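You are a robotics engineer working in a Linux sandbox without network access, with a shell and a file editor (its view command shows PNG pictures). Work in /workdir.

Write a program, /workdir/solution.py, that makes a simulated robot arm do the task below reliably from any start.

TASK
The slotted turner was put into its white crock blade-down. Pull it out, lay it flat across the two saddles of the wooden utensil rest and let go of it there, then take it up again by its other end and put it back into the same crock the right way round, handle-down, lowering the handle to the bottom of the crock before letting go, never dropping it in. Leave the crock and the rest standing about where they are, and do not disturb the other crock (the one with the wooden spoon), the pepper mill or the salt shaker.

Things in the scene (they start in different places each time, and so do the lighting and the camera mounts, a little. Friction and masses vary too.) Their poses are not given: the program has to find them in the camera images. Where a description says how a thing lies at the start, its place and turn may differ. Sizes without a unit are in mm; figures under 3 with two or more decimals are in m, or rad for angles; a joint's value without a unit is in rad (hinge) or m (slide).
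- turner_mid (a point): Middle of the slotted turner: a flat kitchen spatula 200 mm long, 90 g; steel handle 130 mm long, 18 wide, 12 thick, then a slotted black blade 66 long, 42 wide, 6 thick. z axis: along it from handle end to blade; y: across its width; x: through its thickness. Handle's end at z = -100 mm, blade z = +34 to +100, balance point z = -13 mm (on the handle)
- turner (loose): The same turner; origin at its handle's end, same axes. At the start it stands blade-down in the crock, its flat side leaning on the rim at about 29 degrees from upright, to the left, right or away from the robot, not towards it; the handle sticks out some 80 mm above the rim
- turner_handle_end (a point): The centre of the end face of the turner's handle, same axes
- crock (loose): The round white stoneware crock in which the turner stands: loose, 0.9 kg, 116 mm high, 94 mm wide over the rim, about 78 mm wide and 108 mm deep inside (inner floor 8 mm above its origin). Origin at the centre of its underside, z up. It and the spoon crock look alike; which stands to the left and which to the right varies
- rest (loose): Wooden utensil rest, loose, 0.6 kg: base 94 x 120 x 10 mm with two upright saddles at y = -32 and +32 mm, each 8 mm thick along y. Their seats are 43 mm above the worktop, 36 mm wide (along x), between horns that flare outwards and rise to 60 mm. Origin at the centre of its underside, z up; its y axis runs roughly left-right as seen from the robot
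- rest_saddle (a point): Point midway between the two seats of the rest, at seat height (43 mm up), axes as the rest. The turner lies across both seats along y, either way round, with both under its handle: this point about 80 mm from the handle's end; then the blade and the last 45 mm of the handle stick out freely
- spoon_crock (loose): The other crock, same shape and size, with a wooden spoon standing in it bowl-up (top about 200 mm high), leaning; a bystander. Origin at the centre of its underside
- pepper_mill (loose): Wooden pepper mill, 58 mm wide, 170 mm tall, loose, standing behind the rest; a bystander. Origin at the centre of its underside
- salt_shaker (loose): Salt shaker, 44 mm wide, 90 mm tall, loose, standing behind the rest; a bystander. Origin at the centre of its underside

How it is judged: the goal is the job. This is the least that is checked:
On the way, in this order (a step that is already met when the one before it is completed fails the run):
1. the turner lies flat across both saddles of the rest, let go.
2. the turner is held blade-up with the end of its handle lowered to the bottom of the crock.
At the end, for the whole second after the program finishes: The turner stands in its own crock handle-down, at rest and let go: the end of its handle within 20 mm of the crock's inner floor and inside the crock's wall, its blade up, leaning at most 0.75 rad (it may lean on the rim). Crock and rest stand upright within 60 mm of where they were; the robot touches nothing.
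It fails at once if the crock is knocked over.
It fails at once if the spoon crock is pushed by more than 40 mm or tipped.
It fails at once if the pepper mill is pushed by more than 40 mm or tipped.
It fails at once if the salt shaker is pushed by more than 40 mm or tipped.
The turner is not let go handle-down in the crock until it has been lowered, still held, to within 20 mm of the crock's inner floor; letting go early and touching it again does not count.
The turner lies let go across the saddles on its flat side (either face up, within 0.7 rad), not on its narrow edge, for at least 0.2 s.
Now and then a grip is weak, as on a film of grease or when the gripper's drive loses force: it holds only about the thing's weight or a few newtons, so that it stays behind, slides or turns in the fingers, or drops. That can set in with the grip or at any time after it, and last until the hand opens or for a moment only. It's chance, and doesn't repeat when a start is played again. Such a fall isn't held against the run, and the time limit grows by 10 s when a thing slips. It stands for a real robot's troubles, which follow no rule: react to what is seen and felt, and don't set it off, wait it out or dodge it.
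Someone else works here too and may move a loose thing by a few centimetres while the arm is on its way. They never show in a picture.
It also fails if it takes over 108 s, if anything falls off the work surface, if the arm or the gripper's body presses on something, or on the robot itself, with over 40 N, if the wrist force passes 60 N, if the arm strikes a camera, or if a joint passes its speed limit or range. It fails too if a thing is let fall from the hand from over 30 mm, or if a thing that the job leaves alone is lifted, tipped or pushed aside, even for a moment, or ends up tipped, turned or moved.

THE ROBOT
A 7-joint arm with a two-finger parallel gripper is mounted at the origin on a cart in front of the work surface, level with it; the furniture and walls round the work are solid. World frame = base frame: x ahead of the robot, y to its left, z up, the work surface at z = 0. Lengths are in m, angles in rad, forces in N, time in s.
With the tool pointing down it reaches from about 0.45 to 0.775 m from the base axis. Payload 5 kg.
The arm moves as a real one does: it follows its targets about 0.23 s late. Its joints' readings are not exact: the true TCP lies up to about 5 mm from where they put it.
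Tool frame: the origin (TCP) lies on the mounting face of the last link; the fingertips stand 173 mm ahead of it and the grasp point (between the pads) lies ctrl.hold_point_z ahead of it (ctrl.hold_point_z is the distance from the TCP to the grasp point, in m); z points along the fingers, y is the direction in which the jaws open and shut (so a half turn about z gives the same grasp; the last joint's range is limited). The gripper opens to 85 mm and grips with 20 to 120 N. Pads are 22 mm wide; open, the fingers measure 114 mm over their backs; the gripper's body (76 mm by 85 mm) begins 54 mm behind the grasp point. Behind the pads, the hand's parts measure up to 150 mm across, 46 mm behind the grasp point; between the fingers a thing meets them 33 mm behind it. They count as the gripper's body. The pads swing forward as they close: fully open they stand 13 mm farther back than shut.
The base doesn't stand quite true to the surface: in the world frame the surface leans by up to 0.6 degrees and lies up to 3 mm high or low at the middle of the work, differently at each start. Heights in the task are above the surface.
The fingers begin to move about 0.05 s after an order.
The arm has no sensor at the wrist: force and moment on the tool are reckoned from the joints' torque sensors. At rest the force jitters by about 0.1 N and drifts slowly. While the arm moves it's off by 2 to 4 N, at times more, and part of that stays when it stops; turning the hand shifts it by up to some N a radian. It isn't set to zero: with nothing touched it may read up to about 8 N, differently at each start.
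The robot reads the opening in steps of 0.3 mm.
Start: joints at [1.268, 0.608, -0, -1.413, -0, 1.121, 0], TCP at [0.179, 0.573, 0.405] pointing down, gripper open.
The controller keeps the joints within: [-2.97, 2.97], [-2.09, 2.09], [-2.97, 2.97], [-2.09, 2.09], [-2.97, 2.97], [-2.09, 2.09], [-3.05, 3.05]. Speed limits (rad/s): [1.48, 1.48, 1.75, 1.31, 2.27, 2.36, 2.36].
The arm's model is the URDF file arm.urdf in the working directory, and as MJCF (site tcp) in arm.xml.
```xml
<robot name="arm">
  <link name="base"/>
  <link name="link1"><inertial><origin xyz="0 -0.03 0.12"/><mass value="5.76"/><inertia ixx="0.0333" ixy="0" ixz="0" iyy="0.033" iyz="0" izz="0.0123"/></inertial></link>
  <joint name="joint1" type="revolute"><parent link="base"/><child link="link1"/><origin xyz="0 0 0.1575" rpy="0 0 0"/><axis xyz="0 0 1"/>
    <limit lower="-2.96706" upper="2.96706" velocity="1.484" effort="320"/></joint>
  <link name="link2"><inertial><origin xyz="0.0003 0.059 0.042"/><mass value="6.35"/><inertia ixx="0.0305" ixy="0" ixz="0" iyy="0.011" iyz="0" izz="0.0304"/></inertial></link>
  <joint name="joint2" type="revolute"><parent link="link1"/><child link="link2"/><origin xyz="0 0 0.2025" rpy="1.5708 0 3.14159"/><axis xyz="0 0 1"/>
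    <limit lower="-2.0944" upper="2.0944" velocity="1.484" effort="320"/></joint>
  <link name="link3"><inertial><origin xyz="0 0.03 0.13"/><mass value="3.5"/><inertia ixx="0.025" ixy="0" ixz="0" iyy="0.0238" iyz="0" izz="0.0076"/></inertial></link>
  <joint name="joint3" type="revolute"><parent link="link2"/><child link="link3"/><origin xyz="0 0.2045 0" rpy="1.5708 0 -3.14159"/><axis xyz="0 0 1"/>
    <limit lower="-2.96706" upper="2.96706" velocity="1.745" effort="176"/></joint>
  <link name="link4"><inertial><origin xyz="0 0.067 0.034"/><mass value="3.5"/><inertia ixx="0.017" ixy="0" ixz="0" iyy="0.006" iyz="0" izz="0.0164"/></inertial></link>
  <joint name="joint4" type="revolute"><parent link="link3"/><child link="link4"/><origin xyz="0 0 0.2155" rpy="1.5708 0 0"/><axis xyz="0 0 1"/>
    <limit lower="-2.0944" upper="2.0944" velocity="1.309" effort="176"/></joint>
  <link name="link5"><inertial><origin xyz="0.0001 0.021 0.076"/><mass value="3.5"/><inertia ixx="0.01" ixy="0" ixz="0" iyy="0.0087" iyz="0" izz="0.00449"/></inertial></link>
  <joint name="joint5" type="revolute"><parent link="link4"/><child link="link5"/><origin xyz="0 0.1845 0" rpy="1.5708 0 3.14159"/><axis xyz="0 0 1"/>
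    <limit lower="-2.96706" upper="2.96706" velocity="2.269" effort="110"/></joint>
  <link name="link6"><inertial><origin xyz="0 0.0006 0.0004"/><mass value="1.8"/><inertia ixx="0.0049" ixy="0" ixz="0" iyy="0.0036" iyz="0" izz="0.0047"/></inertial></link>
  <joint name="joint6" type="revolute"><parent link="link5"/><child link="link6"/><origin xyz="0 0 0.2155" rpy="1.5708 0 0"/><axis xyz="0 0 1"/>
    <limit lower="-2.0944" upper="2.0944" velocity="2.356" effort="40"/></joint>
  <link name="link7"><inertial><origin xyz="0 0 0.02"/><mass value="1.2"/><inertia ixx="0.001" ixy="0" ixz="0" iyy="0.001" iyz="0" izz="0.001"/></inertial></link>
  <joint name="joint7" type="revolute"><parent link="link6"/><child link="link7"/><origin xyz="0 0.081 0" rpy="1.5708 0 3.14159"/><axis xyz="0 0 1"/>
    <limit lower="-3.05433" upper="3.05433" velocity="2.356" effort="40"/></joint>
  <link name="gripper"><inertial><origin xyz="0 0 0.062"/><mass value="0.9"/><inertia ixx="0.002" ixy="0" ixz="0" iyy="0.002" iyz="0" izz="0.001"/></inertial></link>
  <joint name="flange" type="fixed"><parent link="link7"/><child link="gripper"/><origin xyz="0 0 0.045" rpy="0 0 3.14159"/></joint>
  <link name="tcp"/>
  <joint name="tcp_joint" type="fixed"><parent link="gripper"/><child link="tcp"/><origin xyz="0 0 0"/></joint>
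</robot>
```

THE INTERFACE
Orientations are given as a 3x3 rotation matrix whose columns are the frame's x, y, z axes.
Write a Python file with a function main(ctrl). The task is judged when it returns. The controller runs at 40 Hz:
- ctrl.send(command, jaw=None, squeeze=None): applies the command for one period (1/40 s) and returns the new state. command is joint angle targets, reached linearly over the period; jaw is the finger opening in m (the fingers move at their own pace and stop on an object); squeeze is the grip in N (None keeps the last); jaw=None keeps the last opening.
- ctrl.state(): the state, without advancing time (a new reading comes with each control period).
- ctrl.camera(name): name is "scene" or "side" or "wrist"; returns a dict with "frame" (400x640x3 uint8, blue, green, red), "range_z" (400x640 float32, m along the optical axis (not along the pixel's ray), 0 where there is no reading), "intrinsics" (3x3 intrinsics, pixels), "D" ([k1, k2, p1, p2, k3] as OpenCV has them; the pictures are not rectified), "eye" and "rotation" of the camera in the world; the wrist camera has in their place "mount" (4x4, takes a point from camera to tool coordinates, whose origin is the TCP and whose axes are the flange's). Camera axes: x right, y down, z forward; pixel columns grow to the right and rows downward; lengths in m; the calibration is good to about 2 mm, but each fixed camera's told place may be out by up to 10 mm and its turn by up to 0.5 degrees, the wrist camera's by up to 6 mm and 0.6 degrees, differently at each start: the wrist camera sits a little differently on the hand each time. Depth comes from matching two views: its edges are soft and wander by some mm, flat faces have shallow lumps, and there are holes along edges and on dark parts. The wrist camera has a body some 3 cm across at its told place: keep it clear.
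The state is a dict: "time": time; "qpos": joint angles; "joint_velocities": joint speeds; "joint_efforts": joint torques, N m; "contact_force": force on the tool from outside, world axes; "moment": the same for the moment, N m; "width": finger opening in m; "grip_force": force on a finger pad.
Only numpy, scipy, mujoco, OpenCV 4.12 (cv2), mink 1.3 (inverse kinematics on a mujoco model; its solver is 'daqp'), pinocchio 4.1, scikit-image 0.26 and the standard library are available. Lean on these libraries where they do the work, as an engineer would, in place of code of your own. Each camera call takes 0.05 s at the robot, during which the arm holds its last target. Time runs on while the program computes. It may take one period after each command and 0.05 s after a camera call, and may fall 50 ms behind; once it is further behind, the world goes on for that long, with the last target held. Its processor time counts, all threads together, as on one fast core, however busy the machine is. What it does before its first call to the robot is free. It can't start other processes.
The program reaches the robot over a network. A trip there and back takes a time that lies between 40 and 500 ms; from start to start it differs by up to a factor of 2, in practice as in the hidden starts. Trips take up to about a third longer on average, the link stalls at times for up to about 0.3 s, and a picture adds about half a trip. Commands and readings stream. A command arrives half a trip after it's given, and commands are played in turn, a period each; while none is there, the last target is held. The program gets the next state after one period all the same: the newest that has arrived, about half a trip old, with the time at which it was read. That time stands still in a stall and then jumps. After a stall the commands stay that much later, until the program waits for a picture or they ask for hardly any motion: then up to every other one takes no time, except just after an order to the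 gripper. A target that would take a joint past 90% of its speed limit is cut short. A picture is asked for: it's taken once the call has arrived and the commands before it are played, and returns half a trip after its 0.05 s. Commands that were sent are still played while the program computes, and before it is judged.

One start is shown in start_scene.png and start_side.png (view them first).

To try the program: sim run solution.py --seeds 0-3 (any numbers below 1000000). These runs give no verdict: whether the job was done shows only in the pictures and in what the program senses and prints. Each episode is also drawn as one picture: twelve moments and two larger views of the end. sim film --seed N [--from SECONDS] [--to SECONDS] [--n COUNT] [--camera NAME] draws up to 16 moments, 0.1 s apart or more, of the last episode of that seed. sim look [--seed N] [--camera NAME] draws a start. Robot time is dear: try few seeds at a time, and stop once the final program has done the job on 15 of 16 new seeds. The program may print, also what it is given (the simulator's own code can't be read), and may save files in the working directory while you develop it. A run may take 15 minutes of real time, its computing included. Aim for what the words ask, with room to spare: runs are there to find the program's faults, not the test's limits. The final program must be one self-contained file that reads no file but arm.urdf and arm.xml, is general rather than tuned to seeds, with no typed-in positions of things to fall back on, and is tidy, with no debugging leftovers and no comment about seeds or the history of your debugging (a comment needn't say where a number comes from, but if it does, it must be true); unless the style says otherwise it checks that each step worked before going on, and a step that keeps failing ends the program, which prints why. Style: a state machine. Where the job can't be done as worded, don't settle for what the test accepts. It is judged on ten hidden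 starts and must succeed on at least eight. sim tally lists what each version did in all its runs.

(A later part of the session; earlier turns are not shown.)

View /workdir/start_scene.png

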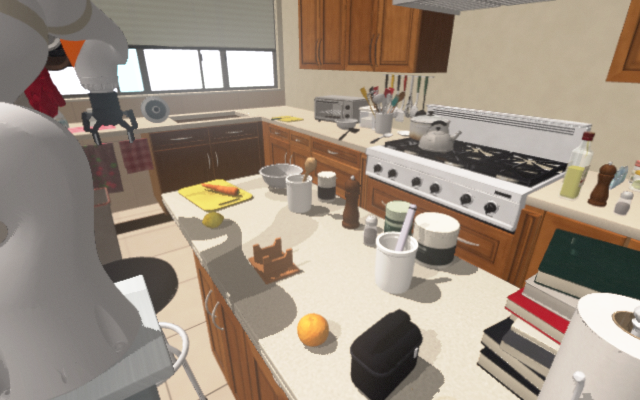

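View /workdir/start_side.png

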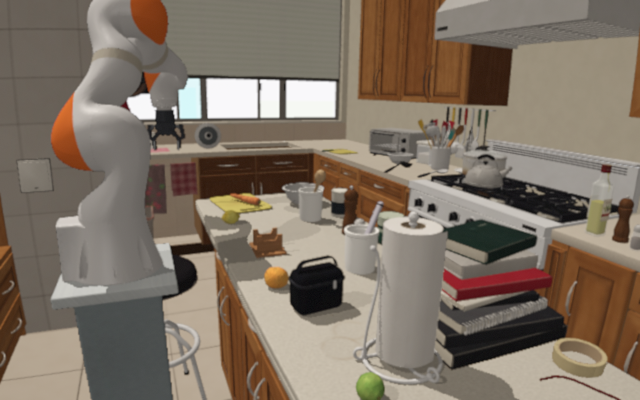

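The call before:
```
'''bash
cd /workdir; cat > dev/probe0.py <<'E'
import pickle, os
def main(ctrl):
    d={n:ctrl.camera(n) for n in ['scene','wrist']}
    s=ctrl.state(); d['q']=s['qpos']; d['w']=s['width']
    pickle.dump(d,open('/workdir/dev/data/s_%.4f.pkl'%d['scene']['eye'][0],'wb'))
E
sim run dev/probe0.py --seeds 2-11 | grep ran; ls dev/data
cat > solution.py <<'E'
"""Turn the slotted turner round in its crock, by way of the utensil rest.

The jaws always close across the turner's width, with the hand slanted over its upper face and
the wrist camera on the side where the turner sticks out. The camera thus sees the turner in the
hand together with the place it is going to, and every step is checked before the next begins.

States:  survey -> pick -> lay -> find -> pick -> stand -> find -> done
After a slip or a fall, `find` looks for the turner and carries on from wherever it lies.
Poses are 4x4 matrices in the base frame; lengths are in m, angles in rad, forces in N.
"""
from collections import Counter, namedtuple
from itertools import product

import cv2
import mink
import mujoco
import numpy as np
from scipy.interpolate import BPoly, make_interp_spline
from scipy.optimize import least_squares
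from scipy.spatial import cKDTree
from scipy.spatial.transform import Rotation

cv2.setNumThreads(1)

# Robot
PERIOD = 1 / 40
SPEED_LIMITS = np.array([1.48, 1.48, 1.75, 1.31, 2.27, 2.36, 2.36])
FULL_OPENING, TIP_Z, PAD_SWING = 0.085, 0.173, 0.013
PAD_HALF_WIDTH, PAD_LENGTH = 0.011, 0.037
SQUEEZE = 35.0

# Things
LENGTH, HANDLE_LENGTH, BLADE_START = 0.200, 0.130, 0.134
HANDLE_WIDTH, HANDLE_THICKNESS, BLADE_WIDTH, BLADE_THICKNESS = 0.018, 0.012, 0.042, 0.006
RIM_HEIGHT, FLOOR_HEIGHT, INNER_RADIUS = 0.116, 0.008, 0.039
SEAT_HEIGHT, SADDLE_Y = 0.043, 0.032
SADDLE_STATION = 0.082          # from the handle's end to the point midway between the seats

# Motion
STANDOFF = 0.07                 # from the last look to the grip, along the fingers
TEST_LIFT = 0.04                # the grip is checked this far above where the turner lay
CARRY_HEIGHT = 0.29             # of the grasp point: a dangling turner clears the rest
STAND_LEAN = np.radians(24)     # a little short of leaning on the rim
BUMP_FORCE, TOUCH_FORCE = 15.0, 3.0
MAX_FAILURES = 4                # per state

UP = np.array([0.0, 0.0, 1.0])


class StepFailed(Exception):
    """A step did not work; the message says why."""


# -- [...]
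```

View /workdir/dev/t.png

```text
seed 2: ran (1.95 s)
seed 3: ran (2.08 s)
seed 4: ran (2.25 s)
seed 5: ran (2.16 s)
seed 6: ran (2.13 s)
seed 7: ran (2.13 s)
seed 8: ran (2.02 s)
seed 9: ran (2.14 s)
seed 10: ran (2.18 s)
seed 11: ran (2.22 s)
p0_0.pkl
p1_1.pkl
p1_2.pkl
s_0.0977.pkl
s_0.0996.pkl
s_0.1042.pkl
s_0.1051.pkl
s_0.1082.pkl
s_0.1124.pkl
s_0.1150.pkl
s_0.1239.pkl
s_0.1290.pkl
s_0.1373.pkl
   [[278.5, 0.434, -0.009, 0.14], [18.6, 0.802, 0.011, 0.7], [17.9, 0.702, -0.029, -0.7], [0.0, 0.354, -0.561, 0.28]]
   [[436.6, 0.61, -0.185, 0.0], [400.4, 0.79, -0.233, 0.0], [364.7, 0.614, 0.223, 0.0], [180.3, 0.422, -0.397, 0.0]]
dev/data/p0_0.pkl 0.39 [ 4.494 -1.863  1.799] [array([ 0.79 , -0.233]), array([ 0.61 , -0.185]), array([0.614, 0.223])] 3274
   [[260.9, 0.441, 0.04, 0.42], [13.6, 0.693, -0.08, -0.7], [1.5, 0.469, -0.6, -0.7], [0.6, 0.229, 0.016, 0.7]]
   [[468.7, 0.561, -0.24, 0.0], [364.2, 0.785, -0.232, 0.0], [338.4, 0.613, 0.228, 0.0], [188.0, 0.825, -0.076, 0.0]]
dev/data/s_0.0977.pkl 0.38 [1.317 1.833 1.67 ] [array([ 0.561, -0.24 ]), array([ 0.785, -0.232]), array([0.613, 0.228])] 3387
   [[279.5, 0.423, 0.024, 0.28], [52.6, 0.699, -0.12, -0.7], [31.8, 0.815, 0.076, -0.7], [2.4, 0.235, -0.024, -0.7]]
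   [[403.8, 0.555, -0.244, 0.0], [361.0, 0.555, 0.28, 0.0], [358.8, 0.787, -0.228, 0.0], [175.0, 0.827, -0.076, 0.0]]
dev/data/s_0.0996.pkl 0.38 [ 5.792 -1.437 -1.142] [array([0.555, 0.28 ]), array([ 0.555, -0.244]), array([ 0.787, -0.228])] 3253
   [[245.8, 0.494, -0.034, -0.28], [37.8, 0.786, 0.066, -0.7], [14.4, 0.794, -0.138, -0.7], [10.1, 0.806, -0.246, -0.28]]
   [[454.3, 0.638, -0.266, 0.0], [371.2, 0.558, 0.314, 0.0], [254.9, 0.794, -0.234, 0.0], [182.9, 0.834, -0.082, 0.0]]
dev/data/s_0.1042.pkl 0.37 [2.766 2.344 2.157] [array([0.558, 0.314]), array([ 0.638, -0.266]), array([ 0.794, -0.234])] 3381
   [[251.5, 0.455, 0.03, -0.28], [21.2, 0.823, 0.058, -0.7], [4.7, 0.483, -0.602, -0.56], [0.0, 0.351, -0.59, 0.56]]
   [[430.1, 0.647, -0.222, 0.0], [376.5, 0.635, 0.17, 0.0], [316.3, 0.795, -0.23, 0.0], [179.8, 0.819, 0.278, 0.0]]
dev/data/s_0.1051.pkl 0.36 [ 4.964  3.662 -3.121] [array([0.635, 0.17 ]), array([ 0.647, -0.222]), array([ 0.795, -0.23 ])] 3504
   [[254.2, 0.496, 0.011, 0.42], [29.1, 0.784, 0.031, -0.7], [1.0, 0.708, -0.109, -0.7], [0.3, 0.844, -0.361, 0.56]]
   [[431.1, 0.616, -0.201, 0.0], [358.9, 0.608, 0.267, 0.0], [347.5, 0.784, -0.225, 0.0], [177.9, 0.808, 0.279, 0.0]]
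dev/data/s_0.1082.pkl 0.37 [ 5.601 -0.546 -0.15 ] [array([0.608, 0.267]), array([ 0.616, -0.201]), array([ 0.784, -0.225])] 3395
   [[259.2, 0.467, 0.061, -0.14], [20.1, 0.831, -0.095, -0.7], [13.5, 0.795, 0.073, -0.56], [8.0, 0.691, -0.515, 0.0]]
   [[407.0, 0.575, -0.239, 0.0], [361.9, 0.615, 0.193, 0.0], [343.0, 0.783, -0.227, 0.0], [174.9, 0.807, 0.277, 0.0]]
dev/data/s_0.1124.pkl 0.37 [ 1.438 -2.257  2.184] [array([ 0.575, -0.239]), array([0.615, 0.193]), array([ 0.783, -0.227])] 3255
   [[260.0, 0.44, 0.05, 0.0], [41.1, 0.744, -0.086, -0.42], [34.8, 0.848, -0.09, -0.28], [0.0, 0.4, -0.642, 0.56]]
   [[404.0, 0.612, -0.222, 0.0], [353.3, 0.564, 0.194, 0.0], [295.0, 0.792, -0.222, 0.0], [134.1, 0.74, 0.126, 0.0]]
dev/data/s_0.1150.pkl 0.36 [ 1.068 -0.299  2.389] [array([ 0.612, -0.222]), array([0.564, 0.194]), array([ 0.792, -0.222])] 3134
   [[272.1, 0.465, 0.059, 0.0], [4.4, 0.809, -0.237, -0.28], [3.3, 0.817, 0.047, -0.56], [0.6, 0.657, -0.217, -0.56]]
   [[440.8, 0.569, -0.285, 0.0], [347.7, 0.625, 0.279, 0.0], [189.0, 0.793, -0.225, 0.0], [178.4, 0.829, -0.069, 0.0]]
dev/data/s_0.1239.pkl 0.37 [-2.968 -1.467 -2.153] [array([ 0.569, -0.285]), array([0.625, 0.279]), array([ 0.793, -0.225])] 3148
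   [[258.9, 0.487, -0.008, 0.28], [25.8, 0.811, -0.24, -0.14], [24.4, 0.831, 0.072, -0.56], [2.7, 0.527, -0.644, 0.42]]
   [[452.2, 0.635, -0.28, 0.0], [371.9, 0.635, 0.204, 0.0], [202.8, 0.827, -0.072, 0.0], [172.4, 0.815, 0.28, 0.0]]
dev/data/s_0.1290.pkl 0.37 [ 0.105  0.157 -4.766] [array([0.635, 0.204]), array([ 0.635, -0.28 ]), array([ 0.827, -0.072])] 3326
   [[253.7, 0.527, -0.019, -0.42], [0.0, 0.323, -0.547, -0.28], [0.0, 0.323, -0.659, -0.28], [0.0, 0.715, -0.595, 0.0]]
   [[463.5, 0.643, -0.227, 0.0], [365.7, 0.587, 0.261, 0.0], [271.4, 0.799, -0.223, 0.0], [183.1, 0.815, 0.285, 0.0]]
dev/data/s_0.1373.pkl 0.36 [ 1.595 -1.822  4.525] [array([0.587, 0.261]), array([ 0.643, -0.227]), array([ 0.799, -0.223])] 3174
```

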